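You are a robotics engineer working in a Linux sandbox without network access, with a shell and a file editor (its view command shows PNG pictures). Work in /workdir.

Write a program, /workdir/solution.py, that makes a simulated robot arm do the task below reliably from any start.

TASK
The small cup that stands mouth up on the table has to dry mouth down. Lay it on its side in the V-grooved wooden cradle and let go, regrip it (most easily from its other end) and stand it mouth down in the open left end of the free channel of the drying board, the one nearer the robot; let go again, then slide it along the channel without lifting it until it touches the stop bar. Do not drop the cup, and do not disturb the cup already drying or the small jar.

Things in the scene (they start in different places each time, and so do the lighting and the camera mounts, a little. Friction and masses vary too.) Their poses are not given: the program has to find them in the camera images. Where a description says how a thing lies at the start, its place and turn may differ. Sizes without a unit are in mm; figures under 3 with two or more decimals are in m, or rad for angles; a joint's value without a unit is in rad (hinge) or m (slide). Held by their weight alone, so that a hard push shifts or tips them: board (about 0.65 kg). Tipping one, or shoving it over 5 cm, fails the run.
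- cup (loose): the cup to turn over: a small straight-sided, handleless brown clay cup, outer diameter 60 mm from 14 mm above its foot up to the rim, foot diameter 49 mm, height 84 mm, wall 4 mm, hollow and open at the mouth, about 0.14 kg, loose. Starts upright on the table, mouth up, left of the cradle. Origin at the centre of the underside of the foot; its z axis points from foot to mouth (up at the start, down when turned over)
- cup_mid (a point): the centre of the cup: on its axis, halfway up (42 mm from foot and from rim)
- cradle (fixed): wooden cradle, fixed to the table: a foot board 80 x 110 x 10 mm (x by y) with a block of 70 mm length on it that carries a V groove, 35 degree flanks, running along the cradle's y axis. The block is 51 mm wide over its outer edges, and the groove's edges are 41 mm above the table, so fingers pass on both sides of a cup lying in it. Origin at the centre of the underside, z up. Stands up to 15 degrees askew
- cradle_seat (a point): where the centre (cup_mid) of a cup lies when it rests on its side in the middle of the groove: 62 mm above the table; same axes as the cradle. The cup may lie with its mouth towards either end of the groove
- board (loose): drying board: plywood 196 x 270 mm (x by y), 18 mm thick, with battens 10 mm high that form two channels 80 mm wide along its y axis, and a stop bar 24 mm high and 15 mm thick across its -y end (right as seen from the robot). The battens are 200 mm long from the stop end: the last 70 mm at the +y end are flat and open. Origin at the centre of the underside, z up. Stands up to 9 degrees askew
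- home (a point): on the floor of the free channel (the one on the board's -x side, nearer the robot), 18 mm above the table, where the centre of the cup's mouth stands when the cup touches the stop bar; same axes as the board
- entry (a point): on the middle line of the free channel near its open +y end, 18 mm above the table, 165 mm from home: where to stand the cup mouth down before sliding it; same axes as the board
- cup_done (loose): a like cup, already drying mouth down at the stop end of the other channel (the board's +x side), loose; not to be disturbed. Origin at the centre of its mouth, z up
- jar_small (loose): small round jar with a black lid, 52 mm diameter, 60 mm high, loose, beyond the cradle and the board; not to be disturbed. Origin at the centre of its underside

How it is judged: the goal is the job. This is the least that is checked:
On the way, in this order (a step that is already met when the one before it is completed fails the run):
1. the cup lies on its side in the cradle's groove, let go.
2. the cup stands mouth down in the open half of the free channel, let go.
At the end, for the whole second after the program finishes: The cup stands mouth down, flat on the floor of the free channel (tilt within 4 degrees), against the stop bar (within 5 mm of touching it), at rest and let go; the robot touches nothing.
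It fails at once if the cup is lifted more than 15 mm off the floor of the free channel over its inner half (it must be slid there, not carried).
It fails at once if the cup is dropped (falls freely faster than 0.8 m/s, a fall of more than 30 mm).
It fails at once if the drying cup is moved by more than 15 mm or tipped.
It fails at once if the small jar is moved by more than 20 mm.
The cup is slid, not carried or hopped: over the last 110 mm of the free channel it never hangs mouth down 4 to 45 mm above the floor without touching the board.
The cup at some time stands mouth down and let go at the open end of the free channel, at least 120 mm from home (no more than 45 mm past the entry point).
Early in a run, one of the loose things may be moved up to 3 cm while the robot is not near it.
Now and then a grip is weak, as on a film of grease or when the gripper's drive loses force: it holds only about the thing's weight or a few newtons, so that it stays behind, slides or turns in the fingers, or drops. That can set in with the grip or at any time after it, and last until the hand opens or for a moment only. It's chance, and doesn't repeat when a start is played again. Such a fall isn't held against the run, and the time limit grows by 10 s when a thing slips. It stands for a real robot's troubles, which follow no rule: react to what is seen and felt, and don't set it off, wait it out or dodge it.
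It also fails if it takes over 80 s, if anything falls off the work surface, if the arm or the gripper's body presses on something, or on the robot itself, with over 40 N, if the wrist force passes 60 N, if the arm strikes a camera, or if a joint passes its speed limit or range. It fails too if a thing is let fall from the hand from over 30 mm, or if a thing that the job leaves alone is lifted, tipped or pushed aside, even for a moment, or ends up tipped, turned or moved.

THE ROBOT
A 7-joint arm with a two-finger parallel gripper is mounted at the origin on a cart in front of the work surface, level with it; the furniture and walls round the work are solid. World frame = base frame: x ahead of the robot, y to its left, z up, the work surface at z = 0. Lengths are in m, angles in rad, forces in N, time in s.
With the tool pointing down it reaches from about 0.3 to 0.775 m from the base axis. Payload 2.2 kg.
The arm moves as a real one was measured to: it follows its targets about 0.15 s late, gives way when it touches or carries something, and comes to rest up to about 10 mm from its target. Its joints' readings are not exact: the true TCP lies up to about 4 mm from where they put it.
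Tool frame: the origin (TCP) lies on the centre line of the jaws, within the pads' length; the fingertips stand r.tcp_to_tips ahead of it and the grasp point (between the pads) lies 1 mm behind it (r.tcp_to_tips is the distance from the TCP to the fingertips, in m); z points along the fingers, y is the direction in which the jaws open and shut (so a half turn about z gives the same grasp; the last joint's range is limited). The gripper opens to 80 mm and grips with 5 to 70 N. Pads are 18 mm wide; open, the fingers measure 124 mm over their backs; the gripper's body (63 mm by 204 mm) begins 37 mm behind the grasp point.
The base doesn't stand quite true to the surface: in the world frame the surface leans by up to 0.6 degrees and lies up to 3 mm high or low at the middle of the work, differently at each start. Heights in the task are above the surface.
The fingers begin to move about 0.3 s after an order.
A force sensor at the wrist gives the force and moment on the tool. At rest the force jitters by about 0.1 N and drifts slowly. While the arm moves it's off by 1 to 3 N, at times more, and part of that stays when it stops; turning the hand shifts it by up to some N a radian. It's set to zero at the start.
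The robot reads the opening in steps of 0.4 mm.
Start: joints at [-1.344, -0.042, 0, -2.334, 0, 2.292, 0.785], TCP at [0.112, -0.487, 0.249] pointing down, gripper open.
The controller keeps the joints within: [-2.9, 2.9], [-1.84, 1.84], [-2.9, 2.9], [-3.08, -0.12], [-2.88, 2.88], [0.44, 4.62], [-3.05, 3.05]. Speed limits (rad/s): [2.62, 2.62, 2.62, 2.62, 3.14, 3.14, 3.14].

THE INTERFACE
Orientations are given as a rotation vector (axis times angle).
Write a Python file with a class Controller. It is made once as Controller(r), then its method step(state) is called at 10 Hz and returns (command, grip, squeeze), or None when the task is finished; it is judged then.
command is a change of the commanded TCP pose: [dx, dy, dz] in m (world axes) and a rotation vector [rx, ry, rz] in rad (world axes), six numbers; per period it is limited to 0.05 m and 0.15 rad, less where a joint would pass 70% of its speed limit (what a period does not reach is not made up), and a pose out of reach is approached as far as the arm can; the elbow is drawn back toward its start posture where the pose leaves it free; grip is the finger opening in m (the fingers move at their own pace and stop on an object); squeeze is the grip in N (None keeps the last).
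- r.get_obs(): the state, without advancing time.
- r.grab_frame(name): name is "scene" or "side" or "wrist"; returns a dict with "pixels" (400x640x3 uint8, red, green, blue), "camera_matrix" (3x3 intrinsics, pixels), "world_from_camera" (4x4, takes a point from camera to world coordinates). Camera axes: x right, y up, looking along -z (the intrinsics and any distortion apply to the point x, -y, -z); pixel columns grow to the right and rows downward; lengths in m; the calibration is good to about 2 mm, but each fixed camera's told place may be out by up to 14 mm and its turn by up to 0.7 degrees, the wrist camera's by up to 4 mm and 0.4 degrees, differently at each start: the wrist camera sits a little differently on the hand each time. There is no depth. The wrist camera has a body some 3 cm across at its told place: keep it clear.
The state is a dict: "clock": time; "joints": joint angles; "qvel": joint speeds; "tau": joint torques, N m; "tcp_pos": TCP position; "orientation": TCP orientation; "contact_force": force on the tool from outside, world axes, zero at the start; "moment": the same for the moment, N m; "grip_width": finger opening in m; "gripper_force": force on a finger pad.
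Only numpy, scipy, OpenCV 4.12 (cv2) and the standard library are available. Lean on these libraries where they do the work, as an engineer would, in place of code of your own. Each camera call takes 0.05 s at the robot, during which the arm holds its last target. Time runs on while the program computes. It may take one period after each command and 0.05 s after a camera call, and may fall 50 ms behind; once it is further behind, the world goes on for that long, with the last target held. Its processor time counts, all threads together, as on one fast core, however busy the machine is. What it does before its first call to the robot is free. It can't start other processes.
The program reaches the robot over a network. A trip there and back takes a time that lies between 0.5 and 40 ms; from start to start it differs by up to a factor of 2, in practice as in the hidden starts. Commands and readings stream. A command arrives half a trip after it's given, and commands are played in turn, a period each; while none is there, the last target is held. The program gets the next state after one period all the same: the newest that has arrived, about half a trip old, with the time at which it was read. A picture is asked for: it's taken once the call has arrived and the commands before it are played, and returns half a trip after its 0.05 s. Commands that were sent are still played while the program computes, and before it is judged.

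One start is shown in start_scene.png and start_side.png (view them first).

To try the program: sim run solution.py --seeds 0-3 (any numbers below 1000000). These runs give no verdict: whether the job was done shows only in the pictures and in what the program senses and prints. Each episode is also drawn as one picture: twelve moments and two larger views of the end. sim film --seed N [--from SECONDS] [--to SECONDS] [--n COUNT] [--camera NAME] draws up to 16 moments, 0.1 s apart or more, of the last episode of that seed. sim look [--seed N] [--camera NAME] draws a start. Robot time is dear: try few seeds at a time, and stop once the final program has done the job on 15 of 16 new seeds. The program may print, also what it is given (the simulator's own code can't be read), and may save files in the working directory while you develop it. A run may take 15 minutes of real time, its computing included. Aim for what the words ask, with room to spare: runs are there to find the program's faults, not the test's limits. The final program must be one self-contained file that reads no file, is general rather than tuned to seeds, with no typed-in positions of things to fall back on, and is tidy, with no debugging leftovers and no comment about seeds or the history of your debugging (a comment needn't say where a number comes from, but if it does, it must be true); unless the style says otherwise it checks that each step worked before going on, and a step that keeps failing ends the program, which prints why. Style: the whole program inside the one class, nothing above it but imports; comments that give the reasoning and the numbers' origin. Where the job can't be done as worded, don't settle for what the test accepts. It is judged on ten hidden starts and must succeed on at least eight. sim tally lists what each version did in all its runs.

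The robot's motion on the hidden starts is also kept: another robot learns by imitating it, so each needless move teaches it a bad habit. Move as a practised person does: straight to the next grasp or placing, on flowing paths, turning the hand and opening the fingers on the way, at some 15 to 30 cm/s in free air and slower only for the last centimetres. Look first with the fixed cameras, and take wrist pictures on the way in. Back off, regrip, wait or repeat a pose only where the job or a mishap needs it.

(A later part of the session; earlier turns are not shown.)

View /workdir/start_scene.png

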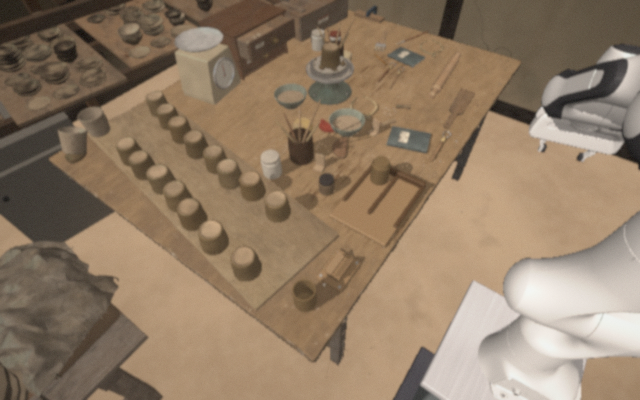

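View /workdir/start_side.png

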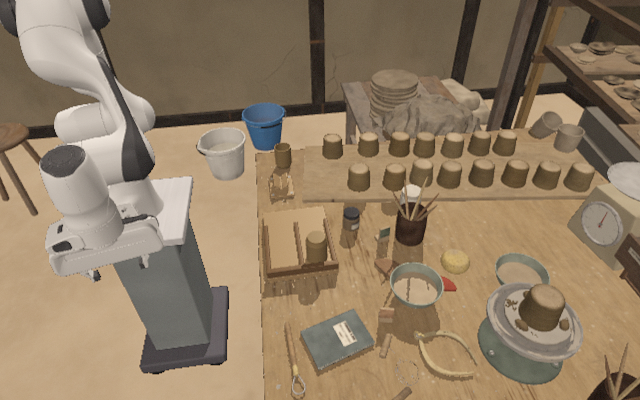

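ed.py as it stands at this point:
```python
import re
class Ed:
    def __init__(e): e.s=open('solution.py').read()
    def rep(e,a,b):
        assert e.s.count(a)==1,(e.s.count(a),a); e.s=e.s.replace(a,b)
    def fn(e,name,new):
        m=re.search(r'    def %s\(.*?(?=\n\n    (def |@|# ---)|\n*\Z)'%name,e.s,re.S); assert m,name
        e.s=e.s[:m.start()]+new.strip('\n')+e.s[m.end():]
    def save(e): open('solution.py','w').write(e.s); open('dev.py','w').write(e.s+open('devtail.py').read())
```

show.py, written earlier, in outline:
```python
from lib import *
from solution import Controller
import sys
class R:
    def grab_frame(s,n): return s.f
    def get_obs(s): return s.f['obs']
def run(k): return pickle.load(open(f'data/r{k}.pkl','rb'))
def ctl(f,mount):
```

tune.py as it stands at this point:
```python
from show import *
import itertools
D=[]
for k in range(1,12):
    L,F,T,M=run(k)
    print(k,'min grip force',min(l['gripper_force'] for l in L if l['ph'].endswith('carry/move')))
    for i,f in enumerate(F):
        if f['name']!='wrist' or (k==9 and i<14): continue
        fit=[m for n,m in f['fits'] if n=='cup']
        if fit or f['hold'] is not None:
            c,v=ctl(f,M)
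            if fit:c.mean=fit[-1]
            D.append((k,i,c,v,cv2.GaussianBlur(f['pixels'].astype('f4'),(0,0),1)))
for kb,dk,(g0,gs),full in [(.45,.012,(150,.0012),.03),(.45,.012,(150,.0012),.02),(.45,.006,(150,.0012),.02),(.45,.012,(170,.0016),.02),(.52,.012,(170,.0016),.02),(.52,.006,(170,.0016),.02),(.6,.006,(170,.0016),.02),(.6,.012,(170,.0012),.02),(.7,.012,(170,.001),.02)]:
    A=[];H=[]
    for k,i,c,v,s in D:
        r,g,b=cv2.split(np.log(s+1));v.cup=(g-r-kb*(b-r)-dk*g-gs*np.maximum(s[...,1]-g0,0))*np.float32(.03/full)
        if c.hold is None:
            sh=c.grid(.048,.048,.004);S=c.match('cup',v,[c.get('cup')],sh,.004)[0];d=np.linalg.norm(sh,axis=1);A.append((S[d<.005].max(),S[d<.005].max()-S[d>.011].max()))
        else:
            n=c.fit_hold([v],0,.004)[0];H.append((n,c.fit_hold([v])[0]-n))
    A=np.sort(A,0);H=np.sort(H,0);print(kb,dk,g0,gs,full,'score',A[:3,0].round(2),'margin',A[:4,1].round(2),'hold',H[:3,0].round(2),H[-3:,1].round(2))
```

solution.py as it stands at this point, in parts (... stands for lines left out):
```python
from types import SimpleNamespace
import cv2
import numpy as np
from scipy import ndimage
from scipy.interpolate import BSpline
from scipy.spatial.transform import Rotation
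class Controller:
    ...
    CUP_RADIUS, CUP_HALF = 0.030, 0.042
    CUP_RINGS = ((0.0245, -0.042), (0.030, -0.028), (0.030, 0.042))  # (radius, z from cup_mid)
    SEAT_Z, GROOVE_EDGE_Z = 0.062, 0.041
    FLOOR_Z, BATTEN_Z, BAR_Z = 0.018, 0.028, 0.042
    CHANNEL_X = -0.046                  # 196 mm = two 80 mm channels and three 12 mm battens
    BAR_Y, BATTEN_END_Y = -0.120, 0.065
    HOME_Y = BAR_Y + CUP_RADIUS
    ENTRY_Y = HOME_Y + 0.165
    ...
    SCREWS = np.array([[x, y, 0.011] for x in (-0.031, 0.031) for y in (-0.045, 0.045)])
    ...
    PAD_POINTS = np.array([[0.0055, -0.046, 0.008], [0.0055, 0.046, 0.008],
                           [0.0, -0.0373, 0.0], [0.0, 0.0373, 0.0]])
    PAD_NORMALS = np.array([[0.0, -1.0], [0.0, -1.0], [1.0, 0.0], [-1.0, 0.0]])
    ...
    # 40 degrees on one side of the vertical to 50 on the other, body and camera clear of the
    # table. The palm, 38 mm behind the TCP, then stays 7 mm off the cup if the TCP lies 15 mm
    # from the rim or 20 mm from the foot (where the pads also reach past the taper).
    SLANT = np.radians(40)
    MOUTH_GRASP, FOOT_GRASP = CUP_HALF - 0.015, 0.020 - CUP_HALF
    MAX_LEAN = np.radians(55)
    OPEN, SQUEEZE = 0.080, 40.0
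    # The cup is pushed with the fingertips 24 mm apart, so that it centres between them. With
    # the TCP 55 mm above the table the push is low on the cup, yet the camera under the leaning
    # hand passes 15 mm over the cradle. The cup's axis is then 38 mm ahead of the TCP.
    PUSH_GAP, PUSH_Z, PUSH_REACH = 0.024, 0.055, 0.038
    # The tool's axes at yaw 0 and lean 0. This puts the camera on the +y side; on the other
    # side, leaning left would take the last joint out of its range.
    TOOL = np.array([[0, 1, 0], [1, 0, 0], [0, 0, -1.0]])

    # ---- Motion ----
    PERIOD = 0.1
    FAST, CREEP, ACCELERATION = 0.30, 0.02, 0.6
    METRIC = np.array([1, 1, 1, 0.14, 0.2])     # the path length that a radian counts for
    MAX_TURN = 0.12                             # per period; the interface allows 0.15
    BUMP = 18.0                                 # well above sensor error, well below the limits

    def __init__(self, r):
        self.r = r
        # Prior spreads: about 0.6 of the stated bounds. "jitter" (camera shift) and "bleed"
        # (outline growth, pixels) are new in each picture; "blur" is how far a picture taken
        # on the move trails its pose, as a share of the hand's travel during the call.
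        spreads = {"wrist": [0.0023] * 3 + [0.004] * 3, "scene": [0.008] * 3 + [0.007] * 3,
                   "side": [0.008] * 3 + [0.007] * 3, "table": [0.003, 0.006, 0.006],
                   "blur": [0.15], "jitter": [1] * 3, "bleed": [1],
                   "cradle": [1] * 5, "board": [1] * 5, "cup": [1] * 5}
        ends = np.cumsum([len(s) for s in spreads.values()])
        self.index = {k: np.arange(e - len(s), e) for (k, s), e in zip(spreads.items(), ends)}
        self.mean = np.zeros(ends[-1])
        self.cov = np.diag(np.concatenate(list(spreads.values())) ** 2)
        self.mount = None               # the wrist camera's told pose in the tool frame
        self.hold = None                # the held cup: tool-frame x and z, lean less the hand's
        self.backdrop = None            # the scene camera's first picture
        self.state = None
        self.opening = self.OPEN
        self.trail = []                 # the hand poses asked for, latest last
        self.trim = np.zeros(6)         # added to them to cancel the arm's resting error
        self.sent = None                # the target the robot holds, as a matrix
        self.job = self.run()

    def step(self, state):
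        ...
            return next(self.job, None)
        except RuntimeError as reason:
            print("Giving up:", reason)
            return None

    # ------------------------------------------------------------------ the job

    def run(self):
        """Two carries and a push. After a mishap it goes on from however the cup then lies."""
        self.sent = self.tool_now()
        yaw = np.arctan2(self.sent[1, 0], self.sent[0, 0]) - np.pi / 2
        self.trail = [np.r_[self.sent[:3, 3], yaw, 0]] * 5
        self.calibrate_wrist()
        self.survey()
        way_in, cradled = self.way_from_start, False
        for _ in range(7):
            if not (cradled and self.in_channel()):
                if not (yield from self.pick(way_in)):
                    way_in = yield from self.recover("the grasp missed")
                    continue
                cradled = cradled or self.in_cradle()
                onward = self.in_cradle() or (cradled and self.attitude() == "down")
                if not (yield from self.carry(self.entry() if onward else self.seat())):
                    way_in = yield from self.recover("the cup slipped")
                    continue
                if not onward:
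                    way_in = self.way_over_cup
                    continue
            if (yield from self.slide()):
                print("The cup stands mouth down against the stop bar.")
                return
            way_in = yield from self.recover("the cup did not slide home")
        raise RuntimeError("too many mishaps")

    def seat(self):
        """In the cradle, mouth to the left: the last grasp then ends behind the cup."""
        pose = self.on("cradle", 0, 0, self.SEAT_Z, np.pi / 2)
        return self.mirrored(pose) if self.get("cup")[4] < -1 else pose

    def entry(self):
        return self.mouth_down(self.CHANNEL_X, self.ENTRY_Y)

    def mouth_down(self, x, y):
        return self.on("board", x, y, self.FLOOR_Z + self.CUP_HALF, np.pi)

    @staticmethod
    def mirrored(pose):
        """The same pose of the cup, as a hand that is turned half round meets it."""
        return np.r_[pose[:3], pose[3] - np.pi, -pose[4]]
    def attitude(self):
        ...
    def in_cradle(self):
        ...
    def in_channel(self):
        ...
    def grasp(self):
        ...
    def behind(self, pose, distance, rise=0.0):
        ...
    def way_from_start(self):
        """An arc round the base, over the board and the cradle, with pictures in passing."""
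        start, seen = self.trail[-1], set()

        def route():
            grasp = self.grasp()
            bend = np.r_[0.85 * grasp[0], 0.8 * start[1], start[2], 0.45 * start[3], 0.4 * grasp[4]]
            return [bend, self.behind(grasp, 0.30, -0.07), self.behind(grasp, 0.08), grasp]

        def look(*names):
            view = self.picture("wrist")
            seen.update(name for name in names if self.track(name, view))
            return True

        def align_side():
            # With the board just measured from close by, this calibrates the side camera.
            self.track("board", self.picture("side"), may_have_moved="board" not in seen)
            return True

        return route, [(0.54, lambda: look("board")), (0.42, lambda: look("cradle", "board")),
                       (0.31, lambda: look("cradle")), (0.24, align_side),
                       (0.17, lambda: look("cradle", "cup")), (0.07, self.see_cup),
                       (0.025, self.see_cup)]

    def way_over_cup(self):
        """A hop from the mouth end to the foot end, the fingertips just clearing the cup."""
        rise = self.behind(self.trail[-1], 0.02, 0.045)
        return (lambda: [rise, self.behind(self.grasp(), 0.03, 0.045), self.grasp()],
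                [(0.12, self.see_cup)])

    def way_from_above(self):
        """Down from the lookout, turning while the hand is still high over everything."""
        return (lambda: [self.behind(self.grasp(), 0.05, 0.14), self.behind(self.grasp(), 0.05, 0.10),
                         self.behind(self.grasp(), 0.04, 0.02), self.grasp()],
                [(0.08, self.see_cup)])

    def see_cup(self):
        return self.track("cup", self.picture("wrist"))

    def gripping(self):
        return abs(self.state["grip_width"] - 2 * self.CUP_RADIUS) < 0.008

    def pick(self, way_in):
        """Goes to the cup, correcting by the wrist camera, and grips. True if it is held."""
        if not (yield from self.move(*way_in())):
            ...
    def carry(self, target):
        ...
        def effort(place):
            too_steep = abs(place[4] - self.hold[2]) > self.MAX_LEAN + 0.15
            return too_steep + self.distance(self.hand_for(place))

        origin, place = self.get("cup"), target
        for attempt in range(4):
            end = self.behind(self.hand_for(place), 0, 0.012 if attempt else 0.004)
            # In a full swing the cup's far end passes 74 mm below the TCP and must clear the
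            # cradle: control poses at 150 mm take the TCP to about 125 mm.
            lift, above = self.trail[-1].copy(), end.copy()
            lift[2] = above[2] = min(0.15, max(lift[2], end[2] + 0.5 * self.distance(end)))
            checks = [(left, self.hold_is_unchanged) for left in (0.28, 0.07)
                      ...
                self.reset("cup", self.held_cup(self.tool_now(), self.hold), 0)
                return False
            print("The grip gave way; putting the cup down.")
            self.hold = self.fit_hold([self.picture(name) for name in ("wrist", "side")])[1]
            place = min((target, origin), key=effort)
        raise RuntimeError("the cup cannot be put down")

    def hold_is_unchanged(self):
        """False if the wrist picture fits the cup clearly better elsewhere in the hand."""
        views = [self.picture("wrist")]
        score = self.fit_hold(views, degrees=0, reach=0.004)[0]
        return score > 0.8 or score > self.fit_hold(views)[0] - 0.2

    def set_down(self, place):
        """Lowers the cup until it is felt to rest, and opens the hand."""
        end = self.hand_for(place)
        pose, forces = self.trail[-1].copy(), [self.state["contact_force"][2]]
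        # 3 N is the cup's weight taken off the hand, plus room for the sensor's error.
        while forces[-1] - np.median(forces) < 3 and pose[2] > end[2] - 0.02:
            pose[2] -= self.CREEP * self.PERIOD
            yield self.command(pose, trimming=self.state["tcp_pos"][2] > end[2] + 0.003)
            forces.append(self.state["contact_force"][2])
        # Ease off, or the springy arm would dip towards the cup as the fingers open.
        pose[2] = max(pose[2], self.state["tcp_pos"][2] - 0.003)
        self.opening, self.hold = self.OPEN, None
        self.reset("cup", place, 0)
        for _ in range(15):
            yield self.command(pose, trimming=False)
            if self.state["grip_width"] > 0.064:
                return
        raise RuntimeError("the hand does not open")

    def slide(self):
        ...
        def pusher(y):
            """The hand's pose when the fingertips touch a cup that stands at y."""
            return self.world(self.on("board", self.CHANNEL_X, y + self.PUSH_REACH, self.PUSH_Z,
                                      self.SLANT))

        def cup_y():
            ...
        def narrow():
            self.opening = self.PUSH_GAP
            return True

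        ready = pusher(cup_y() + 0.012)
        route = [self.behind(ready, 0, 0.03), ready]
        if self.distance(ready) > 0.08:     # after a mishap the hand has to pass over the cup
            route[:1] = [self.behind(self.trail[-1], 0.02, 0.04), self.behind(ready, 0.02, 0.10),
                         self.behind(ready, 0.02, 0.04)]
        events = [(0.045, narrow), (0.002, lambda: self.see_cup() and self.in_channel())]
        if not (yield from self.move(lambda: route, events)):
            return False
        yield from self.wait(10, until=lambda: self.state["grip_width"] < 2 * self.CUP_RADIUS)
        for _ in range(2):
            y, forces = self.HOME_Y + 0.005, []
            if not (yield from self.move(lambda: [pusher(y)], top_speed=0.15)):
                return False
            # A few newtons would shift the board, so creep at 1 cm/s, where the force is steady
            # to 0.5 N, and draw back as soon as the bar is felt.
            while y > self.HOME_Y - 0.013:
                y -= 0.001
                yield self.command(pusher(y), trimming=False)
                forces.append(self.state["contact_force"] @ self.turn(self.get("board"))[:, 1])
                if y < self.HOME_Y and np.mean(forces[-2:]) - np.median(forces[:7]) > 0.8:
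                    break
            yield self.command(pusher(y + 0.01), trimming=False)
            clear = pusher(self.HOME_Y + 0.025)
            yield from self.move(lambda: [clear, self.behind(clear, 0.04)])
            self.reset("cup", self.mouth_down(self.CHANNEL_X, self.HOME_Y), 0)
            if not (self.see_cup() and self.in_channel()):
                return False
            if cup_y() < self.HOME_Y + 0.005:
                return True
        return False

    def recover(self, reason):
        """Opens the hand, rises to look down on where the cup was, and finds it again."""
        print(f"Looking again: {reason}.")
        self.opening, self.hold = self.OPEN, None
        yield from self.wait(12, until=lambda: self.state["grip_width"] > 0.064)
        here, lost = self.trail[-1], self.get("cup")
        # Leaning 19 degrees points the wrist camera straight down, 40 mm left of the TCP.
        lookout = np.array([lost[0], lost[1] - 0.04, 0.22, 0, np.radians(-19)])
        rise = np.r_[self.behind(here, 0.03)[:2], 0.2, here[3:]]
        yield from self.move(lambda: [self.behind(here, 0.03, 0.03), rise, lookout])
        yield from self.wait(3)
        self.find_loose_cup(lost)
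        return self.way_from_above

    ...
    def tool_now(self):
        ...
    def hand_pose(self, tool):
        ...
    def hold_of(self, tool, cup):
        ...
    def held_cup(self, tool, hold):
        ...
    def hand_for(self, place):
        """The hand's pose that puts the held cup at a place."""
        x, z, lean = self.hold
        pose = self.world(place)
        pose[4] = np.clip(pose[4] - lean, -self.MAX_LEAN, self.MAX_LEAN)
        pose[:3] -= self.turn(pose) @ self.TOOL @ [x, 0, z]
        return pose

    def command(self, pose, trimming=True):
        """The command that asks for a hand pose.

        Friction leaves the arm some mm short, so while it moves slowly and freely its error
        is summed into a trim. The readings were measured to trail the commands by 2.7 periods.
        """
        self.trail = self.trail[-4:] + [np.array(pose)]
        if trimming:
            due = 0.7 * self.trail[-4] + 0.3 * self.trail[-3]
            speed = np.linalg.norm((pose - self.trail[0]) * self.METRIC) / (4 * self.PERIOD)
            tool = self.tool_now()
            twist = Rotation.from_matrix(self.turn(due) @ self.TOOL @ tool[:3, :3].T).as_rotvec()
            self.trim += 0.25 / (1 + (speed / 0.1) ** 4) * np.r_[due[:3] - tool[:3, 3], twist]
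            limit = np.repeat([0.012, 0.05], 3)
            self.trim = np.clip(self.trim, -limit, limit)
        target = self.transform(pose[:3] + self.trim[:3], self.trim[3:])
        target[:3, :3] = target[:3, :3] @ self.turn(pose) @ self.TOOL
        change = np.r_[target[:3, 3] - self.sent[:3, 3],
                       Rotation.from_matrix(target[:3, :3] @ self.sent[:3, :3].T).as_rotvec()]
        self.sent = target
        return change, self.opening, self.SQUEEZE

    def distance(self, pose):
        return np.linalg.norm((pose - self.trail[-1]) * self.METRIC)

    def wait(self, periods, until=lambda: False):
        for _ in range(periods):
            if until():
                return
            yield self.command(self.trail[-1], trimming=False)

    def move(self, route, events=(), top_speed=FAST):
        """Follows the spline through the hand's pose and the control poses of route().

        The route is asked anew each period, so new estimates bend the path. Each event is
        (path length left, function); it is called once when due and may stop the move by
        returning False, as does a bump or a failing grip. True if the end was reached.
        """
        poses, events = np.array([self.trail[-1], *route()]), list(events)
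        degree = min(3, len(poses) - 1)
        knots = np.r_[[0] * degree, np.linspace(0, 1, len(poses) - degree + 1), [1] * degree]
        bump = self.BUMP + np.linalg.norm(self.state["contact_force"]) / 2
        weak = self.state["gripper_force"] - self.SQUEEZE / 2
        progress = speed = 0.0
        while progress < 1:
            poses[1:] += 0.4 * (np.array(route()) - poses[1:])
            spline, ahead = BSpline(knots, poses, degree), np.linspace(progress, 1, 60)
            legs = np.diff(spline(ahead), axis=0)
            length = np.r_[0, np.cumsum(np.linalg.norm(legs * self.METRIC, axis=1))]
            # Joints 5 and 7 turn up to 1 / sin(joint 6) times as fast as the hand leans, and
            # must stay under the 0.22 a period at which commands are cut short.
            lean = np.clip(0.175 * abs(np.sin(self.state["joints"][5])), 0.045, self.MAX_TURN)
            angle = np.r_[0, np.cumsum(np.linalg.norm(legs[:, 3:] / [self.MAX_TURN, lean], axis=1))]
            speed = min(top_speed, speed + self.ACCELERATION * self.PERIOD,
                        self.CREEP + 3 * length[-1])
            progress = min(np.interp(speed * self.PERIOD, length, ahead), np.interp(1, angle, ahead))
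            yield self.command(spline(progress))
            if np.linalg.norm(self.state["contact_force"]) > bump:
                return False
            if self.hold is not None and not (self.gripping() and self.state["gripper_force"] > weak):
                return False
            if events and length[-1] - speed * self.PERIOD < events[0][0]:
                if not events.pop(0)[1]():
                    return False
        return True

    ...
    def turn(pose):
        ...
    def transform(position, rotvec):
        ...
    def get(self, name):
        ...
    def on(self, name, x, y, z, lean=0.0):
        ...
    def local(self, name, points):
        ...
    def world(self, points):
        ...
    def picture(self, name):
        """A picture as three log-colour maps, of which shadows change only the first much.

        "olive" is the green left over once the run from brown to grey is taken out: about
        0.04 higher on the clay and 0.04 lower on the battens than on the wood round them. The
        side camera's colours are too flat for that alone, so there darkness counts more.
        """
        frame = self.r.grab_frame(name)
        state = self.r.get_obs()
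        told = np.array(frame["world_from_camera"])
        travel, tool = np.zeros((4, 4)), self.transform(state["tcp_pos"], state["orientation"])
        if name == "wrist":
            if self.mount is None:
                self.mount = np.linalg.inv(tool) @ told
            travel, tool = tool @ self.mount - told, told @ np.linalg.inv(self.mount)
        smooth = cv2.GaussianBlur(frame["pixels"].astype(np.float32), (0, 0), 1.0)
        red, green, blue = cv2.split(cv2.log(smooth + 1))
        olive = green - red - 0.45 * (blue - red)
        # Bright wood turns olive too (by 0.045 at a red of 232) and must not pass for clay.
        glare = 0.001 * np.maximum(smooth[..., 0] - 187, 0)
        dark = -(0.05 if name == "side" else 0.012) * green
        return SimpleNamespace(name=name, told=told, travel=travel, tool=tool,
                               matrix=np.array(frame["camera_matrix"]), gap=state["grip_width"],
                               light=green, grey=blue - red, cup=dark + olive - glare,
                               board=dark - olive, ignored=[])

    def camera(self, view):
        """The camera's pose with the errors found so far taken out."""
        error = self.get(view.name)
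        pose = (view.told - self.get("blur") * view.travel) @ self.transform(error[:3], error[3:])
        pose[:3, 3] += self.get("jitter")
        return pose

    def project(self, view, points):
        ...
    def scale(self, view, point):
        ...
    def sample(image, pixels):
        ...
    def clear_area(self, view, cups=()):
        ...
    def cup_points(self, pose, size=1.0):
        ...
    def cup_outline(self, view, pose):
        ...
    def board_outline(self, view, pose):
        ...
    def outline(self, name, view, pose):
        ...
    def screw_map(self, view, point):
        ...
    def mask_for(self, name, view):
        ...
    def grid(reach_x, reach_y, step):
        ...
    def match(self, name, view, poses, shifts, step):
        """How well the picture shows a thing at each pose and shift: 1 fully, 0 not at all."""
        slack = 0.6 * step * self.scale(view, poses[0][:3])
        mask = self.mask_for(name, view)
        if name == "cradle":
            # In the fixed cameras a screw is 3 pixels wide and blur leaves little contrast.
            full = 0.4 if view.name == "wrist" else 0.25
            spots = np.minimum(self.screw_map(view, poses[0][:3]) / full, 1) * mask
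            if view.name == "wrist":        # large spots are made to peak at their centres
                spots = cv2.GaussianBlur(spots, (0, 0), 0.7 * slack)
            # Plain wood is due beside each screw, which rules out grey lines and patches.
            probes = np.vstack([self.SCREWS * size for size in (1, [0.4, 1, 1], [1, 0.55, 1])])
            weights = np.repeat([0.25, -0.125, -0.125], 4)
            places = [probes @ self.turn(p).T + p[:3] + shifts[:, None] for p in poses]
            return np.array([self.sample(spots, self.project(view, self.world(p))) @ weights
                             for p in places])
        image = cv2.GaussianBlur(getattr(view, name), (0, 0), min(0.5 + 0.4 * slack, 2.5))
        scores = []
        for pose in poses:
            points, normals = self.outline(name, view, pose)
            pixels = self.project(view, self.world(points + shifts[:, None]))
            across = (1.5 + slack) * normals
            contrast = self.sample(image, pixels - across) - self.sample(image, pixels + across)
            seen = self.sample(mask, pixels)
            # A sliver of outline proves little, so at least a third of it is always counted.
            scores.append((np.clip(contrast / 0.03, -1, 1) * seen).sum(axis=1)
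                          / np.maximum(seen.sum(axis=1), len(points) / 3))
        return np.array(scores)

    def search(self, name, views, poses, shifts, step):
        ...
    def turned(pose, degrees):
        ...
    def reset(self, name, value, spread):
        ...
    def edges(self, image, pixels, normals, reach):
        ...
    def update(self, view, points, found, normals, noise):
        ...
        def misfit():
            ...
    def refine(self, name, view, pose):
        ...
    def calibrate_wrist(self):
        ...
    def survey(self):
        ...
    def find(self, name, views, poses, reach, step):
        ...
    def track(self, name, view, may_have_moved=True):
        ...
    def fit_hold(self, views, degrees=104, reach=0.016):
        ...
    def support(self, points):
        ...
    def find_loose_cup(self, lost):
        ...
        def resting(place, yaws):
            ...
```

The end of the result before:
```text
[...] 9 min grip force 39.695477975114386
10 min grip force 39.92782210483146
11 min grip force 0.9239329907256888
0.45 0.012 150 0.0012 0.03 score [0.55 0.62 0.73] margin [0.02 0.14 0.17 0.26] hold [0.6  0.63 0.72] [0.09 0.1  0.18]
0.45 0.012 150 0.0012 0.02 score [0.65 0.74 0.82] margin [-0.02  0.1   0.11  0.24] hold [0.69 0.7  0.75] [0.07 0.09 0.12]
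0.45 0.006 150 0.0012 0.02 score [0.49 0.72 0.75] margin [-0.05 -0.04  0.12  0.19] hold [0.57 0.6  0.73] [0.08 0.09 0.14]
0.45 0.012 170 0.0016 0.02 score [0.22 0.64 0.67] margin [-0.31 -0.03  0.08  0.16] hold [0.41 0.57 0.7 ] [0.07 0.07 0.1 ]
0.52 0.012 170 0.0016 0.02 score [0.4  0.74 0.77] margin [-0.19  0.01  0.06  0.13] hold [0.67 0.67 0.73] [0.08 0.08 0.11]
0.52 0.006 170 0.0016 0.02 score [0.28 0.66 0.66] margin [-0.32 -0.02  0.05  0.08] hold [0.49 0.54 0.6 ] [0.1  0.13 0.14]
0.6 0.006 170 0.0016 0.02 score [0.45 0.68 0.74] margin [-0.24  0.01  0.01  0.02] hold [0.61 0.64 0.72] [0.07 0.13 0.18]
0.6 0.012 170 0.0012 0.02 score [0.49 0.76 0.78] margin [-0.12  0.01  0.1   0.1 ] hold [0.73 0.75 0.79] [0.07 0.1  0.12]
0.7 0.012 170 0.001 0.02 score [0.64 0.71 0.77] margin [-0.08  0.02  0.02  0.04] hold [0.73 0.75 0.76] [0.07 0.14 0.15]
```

```bash
cd /workdir; python3 - <<'E'
import re
s=open('tune.py').read()
s=re.sub(r"in \[\(\.45.*\]:","in [(kb,dk,g,.025) for kb in (.45,.52) for dk in (.012,.02,.028) for g in ((140,.0012),(150,.0008),(130,.0008))]:",s)
s=s.replace("    print(k,'min grip","    0 and print(k,'min grip").replace("A=np.sort(A,0);","w=[d[:2] for d in D if d[2].hold is None];print([w[j] for j in np.argsort(np.array(A)[:,1])[:3]],end=' ');A=np.sort(A,0);")
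open('tune.py','w').write(s)
E
OMP_NUM_THREADS=1 python3 tune.py; python3 show.py 3 l | grep carry/move | grep -v " 40 *$" | grep -v "40 cpu"
```

```text
[(6, 16), (8, 25), (8, 26)] 0.45 0.012 140 0.0012 0.025 score [0.72 0.77 0.8 ] margin [-0.    0.11  0.19  0.24] hold [0.74 0.74 0.74] [0.09 0.11 0.14]
[(9, 24), (6, 16), (9, 25)] 0.45 0.012 150 0.0008 0.025 score [0.35 0.49 0.6 ] margin [-0.11 -0.02  0.02  0.05] hold [0.43 0.65 0.69] [0.09 0.12 0.12]
[(6, 16), (8, 25), (9, 24)] 0.45 0.012 130 0.0008 0.025 score [0.64 0.68 0.79] margin [-0.01  0.13  0.18  0.2 ] hold [0.72 0.74 0.74] [0.08 0.1  0.14]
[(6, 16), (8, 25), (8, 26)] 0.45 0.02 140 0.0012 0.025 score [0.74 0.81 0.83] margin [-0.04  0.1   0.16  0.21] hold [0.75 0.75 0.82] [0.09 0.1  0.15]
[(6, 16), (9, 24), (8, 25)] 0.45 0.02 150 0.0008 0.025 score [0.52 0.67 0.68] margin [0.   0.06 0.15 0.18] hold [0.58 0.76 0.79] [0.07 0.08 0.11]
[(6, 16), (8, 25), (9, 24)] 0.45 0.02 130 0.0008 0.025 score [0.7  0.75 0.81] margin [-0.    0.13  0.27  0.27] hold [0.75 0.75 0.8 ] [0.07 0.08 0.15]
[(6, 16), (8, 25), (8, 26)] 0.45 0.028 140 0.0012 0.025 score [0.75 0.82 0.83] margin [-0.05  0.09  0.13  0.19] hold [0.77 0.83 0.85] [0.07 0.1  0.11]
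[(6, 16), (8, 25), (9, 24)] 0.45 0.028 150 0.0008 0.025 score [0.68 0.69 0.83] margin [0.01 0.14 0.19 0.27] hold [0.71 0.77 0.83] [0.07 0.09 0.11]
[(6, 16), (8, 25), (7, 21)] 0.45 0.028 130 0.0008 0.025 score [0.7  0.82 0.83] margin [-0.06  0.14  0.25  0.28] hold [0.77 0.84 0.85] [0.07 0.08 0.09]
[(6, 16), (8, 25), (8, 26)] 0.52 0.012 140 0.0012 0.025 score [0.72 0.75 0.81] margin [-0.    0.08  0.1   0.11] hold [0.73 0.75 0.8 ] [0.07 0.08 0.11]
[(6, 16), (9, 24), (8, 25)] 0.52 0.012 150 0.0008 0.025 score [0.5  0.69 0.75] margin [-0.    0.01  0.12  0.17] hold [0.67 0.72 0.74] [0.06 0.1  0.11]
[(6, 16), (8, 25), (9, 24)] 0.52 0.012 130 0.0008 0.025 score [0.71 0.72 0.74] margin [0.02 0.15 0.22 0.27] hold [0.73 0.8  0.84] [0.06 0.06 0.1 ]
[(6, 16), (8, 25), (8, 26)] 0.52 0.02 140 0.0012 0.025 score [0.73 0.78 0.82] margin [-0.02  0.08  0.08  0.09] hold [0.74 0.8  0.85] [0.06 0.07 0.08]
[(6, 16), (8, 25), (9, 24)] 0.52 0.02 150 0.0008 0.025 score [0.66 0.71 0.82] margin [0.03 0.15 0.17 0.27] hold [0.75 0.8  0.81] [0.05 0.06 0.06]
[(6, 16), (8, 25), (8, 26)] 0.52 0.02 130 0.0008 0.025 score [0.73 0.74 0.82] margin [-0.02  0.13  0.24  0.24] hold [0.74 0.8  0.9 ] [0.06 0.06 0.07]
[(6, 16), (8, 25), (8, 26)] 0.52 0.028 140 0.0012 0.025 score [0.75 0.79 0.83] margin [-0.03  0.06  0.07  0.08] hold [0.76 0.85 0.9 ] [0.06 0.08 0.09]
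[(6, 16), (8, 25), (9, 24)] 0.52 0.028 150 0.0008 0.025 score [0.73 0.79 0.83] margin [-0.02  0.15  0.27  0.28] hold [0.76 0.85 0.9 ] [0.05 0.06 0.06]
[(6, 16), (8, 25), (8, 26)] 0.52 0.028 130 0.0008 0.025 score [0.74 0.75 0.83] margin [-0.04  0.12  0.19  0.22] hold [0.76 0.85 0.9 ] [0.06 0.06 0.08]
6.18 carry/move     [504.3 205.9  67.4] e [  1.8   2.8 -16.7] [-10. -39.] F [-0.7 -0.6 -0.5] g 60.5 31 
6.28 carry/move     [504.7 206.2  67.7] e [  3.4   9.6 -28.8] [-10. -35.] F [-1.  -0.2 -1.5] g 60.5 30 
6.38 carry/move     [506.9 206.3  69.9] e [  7.3  19.1 -36.8] [-10. -31.] F [-0.8  0.2 -2.6] g 60.5 30 
6.48 carry/move     [511.  203.7  77. ] e [ 13.2  25.8 -36.4] [-10. -26.] F [-0.8 -0.3 -1.6] g 60.5 30 
6.58 carry/move     [514.3 197.1  88.4] e [ 18.2  28.2 -29.8] [-10. -22.] F [-0.5  0.  -0.6] g 60.5 30 
6.68 carry/move     [513.6 188.8 100.2] e [ 19.1  28.7 -21.6] [-10. -18.] F [-0.6  1.  -0.9] g 60.5 30 
6.78 carry/move     [509.8 180.4 109.1] e [ 16.9  29.  -15.3] [-10. -13.] F [ 0.8 -0.  -1.3] g 60.5 30 
6.88 carry/move     [505.5 171.5 114.5] e [ 14.2  28.8 -11.9] [-10.  -9.] F [-1.1 -0.6 -2.2] g 60.5 30
```

```bash
cd /workdir; cat > edit5.py <<'E'
from ed import *
e=Ed()
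a=e.s.index("        olive = green - red");b=e.s.index("    def camera(")
e.s=e.s[:a]+'''        olive = green - red - 0.45 * (blue - red)
        # Brightly lit wood turns olive too, by about 0.045 at a green of 187.
        glare = 0.0008 * np.maximum(smooth[..., 1] - 130, 0)
        return SimpleNamespace(name=name, told=told, travel=travel, tool=tool, ignored=[],
                               matrix=np.array(frame["camera_matrix"]), gap=state["grip_width"],
                               light=green, grey=blue - red,
                               cup=olive - glare - (0.05 if name == "side" else 0.02) * green,
                               board=-olive - (0.05 if name == "side" else 0.012) * green)

'''+e.s[b:]
e.rep('''A picture as three log-colour maps, of which shadows change only the first much.
''','''A picture as log-colour maps in which the things stand out and shadows hardly show.
''')
e.rep('''than on the wood round them. The
        side camera's colours are too flat for that alone, so there darkness counts more.''','''than on the wood round them. Both
        are darker too, which counts more in the side camera with its flat colours.''')
e.rep("contrast / 0.03","contrast / 0.025")
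e.fn('run','''
    def run(self):
        """Two carries and a push. After a mishap it goes on from however the cup then lies."""
        self.sent = self.tool_now()
        yaw = np.arctan2(self.sent[1, 0], self.sent[0, 0]) - np.pi / 2
        self.trail = [np.r_[self.sent[:3, 3], yaw, 0]] * 5
        self.calibrate_wrist()
        self.survey()
        way_in, cradled, mishaps = self.way_from_start, False, 0
        while True:
            if cradled and self.in_channel():
                if (yield from self.slide()):
                    print("The cup stands mouth down against the stop bar.")
                    return
                trouble = "the cup did not slide home"
            elif not (yield from self.pick(way_in)):
                trouble = "the grasp failed"
            else:
                # A pick looks at the cup first, so this is where it was seen to rest.
                origin, cradled = self.get("cup"), cradled or self.in_cradle()
                onward = self.in_cradle() or (cradled and self.attitude() == "down")
                target = self.entry() if onward else self.seat()
                place = yield from self.carry(origin, target)
                if place is target:
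                    way_in = self.way_over_cup
                    continue
                trouble = "the cup slipped"
                if place is origin and mishaps < self.MAX_MISHAPS:
                    way_in, mishaps = self.way_back_in, mishaps + 1
                    continue
            mishaps += 1
            if mishaps > self.MAX_MISHAPS:
                raise RuntimeError(f"{trouble}, after {self.MAX_MISHAPS} earlier mishaps")
            print(f"Looking again: {trouble}.")
            yield from self.look_again()
            way_in = self.way_from_above
''')
e.rep('''    def __init__(self, r):''','''    MAX_MISHAPS = 6                             # at 5 to 10 s each, more would not fit in the time

    def __init__(self, r):''')
e.s=e.s.replace("well below the limits\n\n    MAX_MISHAPS","well below the limits\n    MAX_MISHAPS")
e.rep("def recover(self, reason):","def look_again(self):")
e.rep('''        print(f"Looking again: {reason}.")\n''','')
e.rep('''        return self.way_from_above\n''','')
e.rep('''        def align_side():
            # With the board just measured from close by, this calibrates the side camera.
            self.track("board", self.picture("side"), may_have_moved="board" not in seen)
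            return True
''','''        def align_side():
            # With the board just measured from close by, this calibrates the side camera.
            if self.track("board", self.picture("side"), may_have_moved="board" not in seen):
                seen.add("board")
            return True

        def last_look():
            if not seen >= {"board", "cradle"}:
                raise RuntimeError("the board or the cradle is not where it first seemed to be")
            return self.see_cup()
''')
a=e.s.index("        return route, [(0.54");b=e.s.index("    def way_over_cup")
e.s=e.s[:a]+'''        return route, [(0.45, lambda: look("cradle", "board")), (0.36, align_side),
                       (0.26, lambda: look("cradle")), (0.12, lambda: look("cradle", "cup")),
                       (0.03, last_look)]

'''+e.s[b:]
e.fn('way_from_above','''
    def way_from_above(self):
        """Down from the lookout, turning while the hand is still high over everything."""
        stages = (0.05, 0.14), (0.05, 0.10), (0.04, 0.02), (0, 0)
        return lambda: [self.behind(self.grasp(), *s) for s in stages], [(0.06, self.see_cup)]

    def way_back_in(self):
        """For a fresh grip on a cup just put back: only far enough away to see it."""
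        return lambda: [self.behind(self.grasp(), 0.05), self.grasp()], [(0.01, self.see_cup)]
''')
e.fn('carry','''
    def carry(self, origin, target):
        """Takes the held cup to a target pose and lets go. Returns where, or None if it is lost.

        If the grip gives way, the cup is measured anew in the fingers and put down at the
        target or the origin, whichever the hand reaches more easily.
        """
        def effort(place):
            too_steep = abs(place[4] - self.hold[2]) > self.MAX_LEAN + 0.15
            return too_steep + self.distance(self.hand_for(place))

        start, place = self.state["tcp_pos"], target
        for attempt in range(5):
            end = self.behind(self.hand_for(place), 0, 0.010 if attempt else 0.004)
            # In a full swing the cup's far end passes 74 mm below the TCP and must clear the
            # cradle: control poses at 150 mm take the TCP to about 125 mm.
            lift, above = self.trail[-1].copy(), end.copy()
            lift[2] = above[2] = min(0.15, max(lift[2], end[2] + 0.7 * self.distance(end)))
            checks = [(left, lambda: not self.hold_changed(["wrist"])) for left in (0.28, 0.07)
                      if left < self.distance(end)]
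            if (yield from self.move(lambda: [lift, above, end], checks)):
                yield from self.set_down(place)
                return place
            yield from self.wait(2)
            if not self.gripping():
                self.reset("cup", self.held_cup(self.tool_now(), self.hold), 0)
                return None
            print("The grip gave way; putting the cup down.")
            if np.linalg.norm(self.state["tcp_pos"] - start) < 0.003:   # it never left the ground
                yield from self.let_go(origin, self.trail[-1])
                return origin
            self.hold_changed(["wrist", "side"])
            place = min((target, origin), key=effort)
        raise RuntimeError("the cup cannot be put down")
''')
e.fn('hold_is_unchanged','''
    def hold_changed(self, cameras):
        """Updates the hold if the pictures fit the cup clearly better elsewhere in the hand."""
        views = [self.picture(name) for name in cameras]
        unmoved = self.fit_hold(views, degrees=0, reach=0.004)[0]
        if unmoved > 0.8:
            return False
        score, hold = self.fit_hold(views)
        if score > unmoved + 0.18:
            self.hold = hold
        return self.hold is hold
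''')
e.rep('''        self.opening, self.hold = self.OPEN, None
        self.reset("cup", place, 0)
''','''        yield from self.let_go(place, pose)

    def let_go(self, place, pose):
        """Holds the hand at a pose until the fingers have left the cup at its place."""
        self.opening, self.hold = self.OPEN, None
        self.reset("cup", place, 0)
''')
e.rep('''self.behind(clear, 0.04)])
''','''self.behind(clear, 0.03, 0.045)])
''')
e.fn('command','''
    def command(self, pose, trimming=True):
        """The command that asks for a hand pose.

        Friction leaves the arm some mm short, so while it moves freely its error is summed
        into a trim. The readings were measured to trail the commands by about 2.7 periods;
        that is too rough for fast moves, where only the error along the jaws is trimmed.
        """
        self.trail = self.trail[-4:] + [np.array(pose)]
        if trimming:
            due, tool = 0.7 * self.trail[-4] + 0.3 * self.trail[-3], self.tool_now()
            velocity = (pose - self.trail[0]) * self.METRIC / (4 * self.PERIOD)
            error, jaws = due[:3] - tool[:3, 3], tool[:3, 1]
            twist = Rotation.from_matrix(self.turn(due) @ self.TOOL @ tool[:3, :3].T).as_rotvec()
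            gain, jaw_gain = (0.25 / (1 + (speed / 0.1) ** 4)
                              for speed in (np.linalg.norm(velocity), velocity[:3] @ jaws))
            self.sideways = error @ jaws
            self.trim += gain * np.r_[error, twist]
            self.trim[:3] += (jaw_gain - gain) * self.sideways * jaws
            limit = np.repeat([0.012, 0.05], 3)
            self.trim = np.clip(self.trim, -limit, limit)
        target = self.transform(pose[:3] + self.trim[:3], self.trim[3:])
        target[:3, :3] = target[:3, :3] @ self.turn(pose) @ self.TOOL
        change = np.r_[target[:3, 3] - self.sent[:3, 3],
                       Rotation.from_matrix(target[:3, :3] @ self.sent[:3, :3].T).as_rotvec()]
        self.sent = target
        return change, self.opening, self.SQUEEZE
''')
e.rep('''        self.sent = None ''','''        self.sideways = 0.0             # the latest error along the jaws
        self.sent = None ''')
e.rep('''                        self.CREEP + 3 * length[-1])
''','''                        self.CREEP + 3 * length[-1])
            if length[-1] < 0.10 and abs(self.sideways) > 0.007:
                speed = min(speed, 0.10)    # the open fingers have only 10 mm to spare each side
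''')
e.save()
E
python3 edit5.py; cat > clr.py <<'E'
from show import *
for k in range(int(sys.argv[1]),int(sys.argv[2])+1):
    L,F,T,M=run(k);c,v=ctl(F[-1],M);c.hold=None
    s,p=c.search('cup',[v],[c.mouth_down(.046,-.09)],c.grid(.02,.03,.002),.002)
    pts=c.world(np.vstack([c.cup_points(p)[:64]]));d=[]
    for l in L[-60:]:
        t=c.transform(l['tcp_pos'],l['orientation']);q=(pts-t[:3,3])@t[:3,:3]
        d.append(np.linalg.norm(np.maximum(np.abs(q-[0,0,-.088])-[.0315,.102,.05],0),axis=1).min())
    print(k,'%.2f'%s,(c.local('board',p[:3])*1e3).round(),'body clearance %.1f'%(min(d)*1e3))
E
python3 clr.py 2 11
```

```text
2 0.95 [ 50. -86.  60.] body clearance 8.6
3 0.83 [ 50. -88.  60.] body clearance 12.1
4 0.82 [ 48. -82.  60.] body clearance 7.7
5 0.97 [ 47. -84.  60.] body clearance 7.7
6 0.95 [ 50. -84.  60.] body clearance 8.2
7 0.94 [ 45. -82.  60.] body clearance 7.6
8 0.97 [ 48. -84.  60.] body clearance 9.0
9 0.93 [ 46. -84.  60.] body clearance 9.0
10 0.96 [ 45. -80.  60.] body clearance 4.6
11 0.95 [ 50. -84.  60.] body clearance 11.4
```

```bash
cd /workdir; cat > edit6.py <<'E'
from ed import *
e=Ed()
a=e.s.index("    # The cup is pushed with");b=e.s.index("    # The tool's axes")
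e.s=e.s[:a]+'''    # The cup is pushed with the fingertips 24 mm apart, so that it centres between them, its
    # axis 38 mm ahead of the TCP. Lean and height keep the hand's body over 10 mm from both
    # cups, and the camera underneath 13 mm above the cradle.
    PUSH_GAP, PUSH_REACH, PUSH_Z, PUSH_LEAN = 0.024, 0.038, 0.060, np.radians(46)
'''+e.s[b:]
e.rep("                                      self.SLANT))","                                      self.PUSH_LEAN))")
e.save()
E
python3 edit6.py; sim run dev.py --seeds 20-25 | grep -v drawn; python3 summ.py 12 17; python3 clr.py 12 17
```

View /workdir/pics/e.png

```text
seed 20: ran (21.88 s, 0.85 s of it while the program computed)
  peaks (forces smoothed over 0.04 s; joint_speed as a share of its limit): {'wrist_N': 5.45, 'joint_speed': 0.69}
  printed:
    The cup stands mouth down against the stop bar.
    log 12
seed 21: ran (22.62 s, 0.82 s of it while the program computed)
  peaks (forces smoothed over 0.04 s; joint_speed as a share of its limit): {'wrist_N': 8.44, 'joint_speed': 0.68}
  printed:
    The cup stands mouth down against the stop bar.
    log 13
seed 22: ran (31.14 s, 1.8 s of it while the program computed)
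  peaks (forces smoothed over 0.04 s; joint_speed as a share of its limit): {'wrist_N': 13.84, 'joint_speed': 0.61}
  printed:
    Looking again: the grasp failed.
    The cup stands mouth down against the stop bar.
    log 15
seed 23: ran (22.42 s, 0.76 s of it while the program computed)
  peaks (forces smoothed over 0.04 s; joint_speed as a share of its limit): {'wrist_N': 12.59, 'joint_speed': 0.68}
  printed:
    The cup stands mouth down against the stop bar.
    log 14
seed 24: ran (22.42 s, 0.79 s of it while the program computed)
  peaks (forces smoothed over 0.04 s; joint_speed as a share of its limit): {'wrist_N': 4.36, 'joint_speed': 0.67}
  printed:
    The cup stands mouth down against the stop bar.
    log 16
seed 25: ran (33.73 s, 1.45 s of it while the program computed)
  peaks (forces smoothed over 0.04 s; joint_speed as a share of its limit): {'wrist_N': 10.81, 'joint_speed': 0.67}
  printed:
    Looking again: the grasp failed.
    The grip gave way; putting the cup down.
    The cup stands mouth down against the stop bar.
    log 17
6 run
12 T 20.4 cup [ 1.6  1.7 -0. ] shove [ 0.4 -0.7] cradle [ 0.456 -0.084  0.254] board [ 0.541 -0.326 -0.064] grasp err [[3.0, 0.0, 0.0], [1.0, -1.0, 3.0]] creep 8 cpu 0.04
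     cr.88 bo.89 bo.00 cr.19 cr.00 cu.94 cu.00 cu.00 cu.95 cu.95 bo.00 cu.00 cu.98 cu.91 cu.97
     Fy [-2.3 -2.1 -1.5 -2.  -1.5 -1.8 -0.7 -0.1] tab [ 0.0014  0.0007 -0.0092] cam [ 0.0008  0.0005 -0.0003]
13 T 21.1 cup [ 4.4 -4.   0.7] shove [0.1 0.2] cradle [ 0.46   0.022 -0.207] board [ 0.549 -0.272  0.049] grasp err [[1.0, -0.0, 1.0], [4.0, 1.0, 1.0]] creep 11 cpu 0.03
     cr.23 bo.89 bo.98 cr.71 cr.45 cu.94 cu.00 cu.99 cu.98 cu.00 bo.99 cu.99 cu.95 cu.88 cu.97
     Fy [-0.8 -0.3 -0.6 -1.  -0.5 -1.2 -0.7 -0.7 -0.9 -0.1  0.9] tab [ 0.0042  0.0023 -0.0009] cam [ 0.001  -0.0002 -0.0005]
14 T 20.9 cup [ 1.9 -1.3  0.5] shove [0.  0.1] cradle [ 0.456  0.041 -0.147] board [ 0.53  -0.258 -0.049] grasp err [[1.0, 0.0, 0.0], [4.0, 1.0, 0.0]] creep 9 cpu 0.03
     cr.68 bo.98 bo.99 cr.90 cr.35 cu.95 cu.00 cu.99 cu.99 cu.00 bo.00 cu.87 cu.85 cu.78 cu.98
     Fy [-1.2 -0.4 -0.6 -0.  -0.2 -0.4 -0.3  0.5  1.5] tab [ 0.003   0.0013 -0.0063] cam [ 0.0013  0.0019 -0.0032]
15 T 29.7 cup [ 2.5 -2.   0.1] shove [0.4 1.2] cradle [0.464 0.051 0.174] board [ 0.507 -0.254 -0.134] grasp err [[2.0, 1.0, -5.0], [3.0, 1.0, 1.0], [2.0, 1.0, 1.0]] creep 12 cpu 1.09
     cr.64 bo.95 bo.96 cr.81 cr.48 cu.99 cu.95 cu.91 cu.00 bo.99 cu.00 cu.00 cu.00 bo.99 cu.99 cu.99 cu.87 cu.98
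     Fy [-0.1  0.6  0.2  0.4  0.4  0.5  0.   0.8  0.3  0.7  1.7  1.4] tab [ 0.0006  0.0005 -0.0038] cam [0.0012 0.0019 0.0024]
16 T 20.9 cup [ 2.  -2.  -0.3] shove [0.3 0.8] cradle [ 0.455 -0.021 -0.215] board [ 0.534 -0.279 -0.028] grasp err [[1.0, 1.0, 1.0], [2.0, 1.0, 1.0]] creep 10 cpu 0.03
     cr.88 bo.98 bo.00 cr.80 cr.08 cu.95 cu.00 cu.99 cu.99 cu.99 bo.99 cu.00 cu.98 cu.99 cu.99
     Fy [-0.3  0.   0.6  0.6  0.7  1.2  0.5  0.3  1.8  1.9] tab [0.0024 0.0023 0.0029] cam [ 0.0039 -0.0023  0.0006]
17 T 32.2 cup [  3.5 -12.4  -0.1] shove [ 6.7 14.7] cradle [ 0.451 -0.046  0.148] board [ 0.517 -0.318  0.155] grasp err [[-0.0, 0.0, -8.0], [1.0, -0.0, 1.0], [-4.0, -1.0, 3.0], [2.0, -1.0, 1.0]] creep 19 cpu 0.80
     cr.67 bo.95 bo.87 cr.93 cr.33 cu.00 cu.93 cu.76 cu.98 bo.91 cu.68 cu.74 cu.86 bo.91 cu.99 cu.87 cu.93 bo.89 cu.99 cu.96 cu.88 cu.98
     Fy [1.6 1.9 1.5 1.7 1.8 1.9 1.7 2.  2.3 2.2 2.3 2.  1.8 2.1 2.4 1.9 1.9 1.9 1.9] tab [ 0.0026  0.0027 -0.0057] cam [0.0032 0.0026 0.0004]
12 0.97 [ 46. -86.  60.] body clearance 19.5
13 0.84 [ 50. -90.  60.] body clearance 20.0
14 0.87 [ 48. -88.  60.] body clearance 19.8
15 0.98 [ 48. -88.  60.] body clearance 18.0
16 0.94 [ 50. -90.  60.] body clearance 21.0
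17 0.91 [ 50. -89.  60.] body clearance 11.4
```

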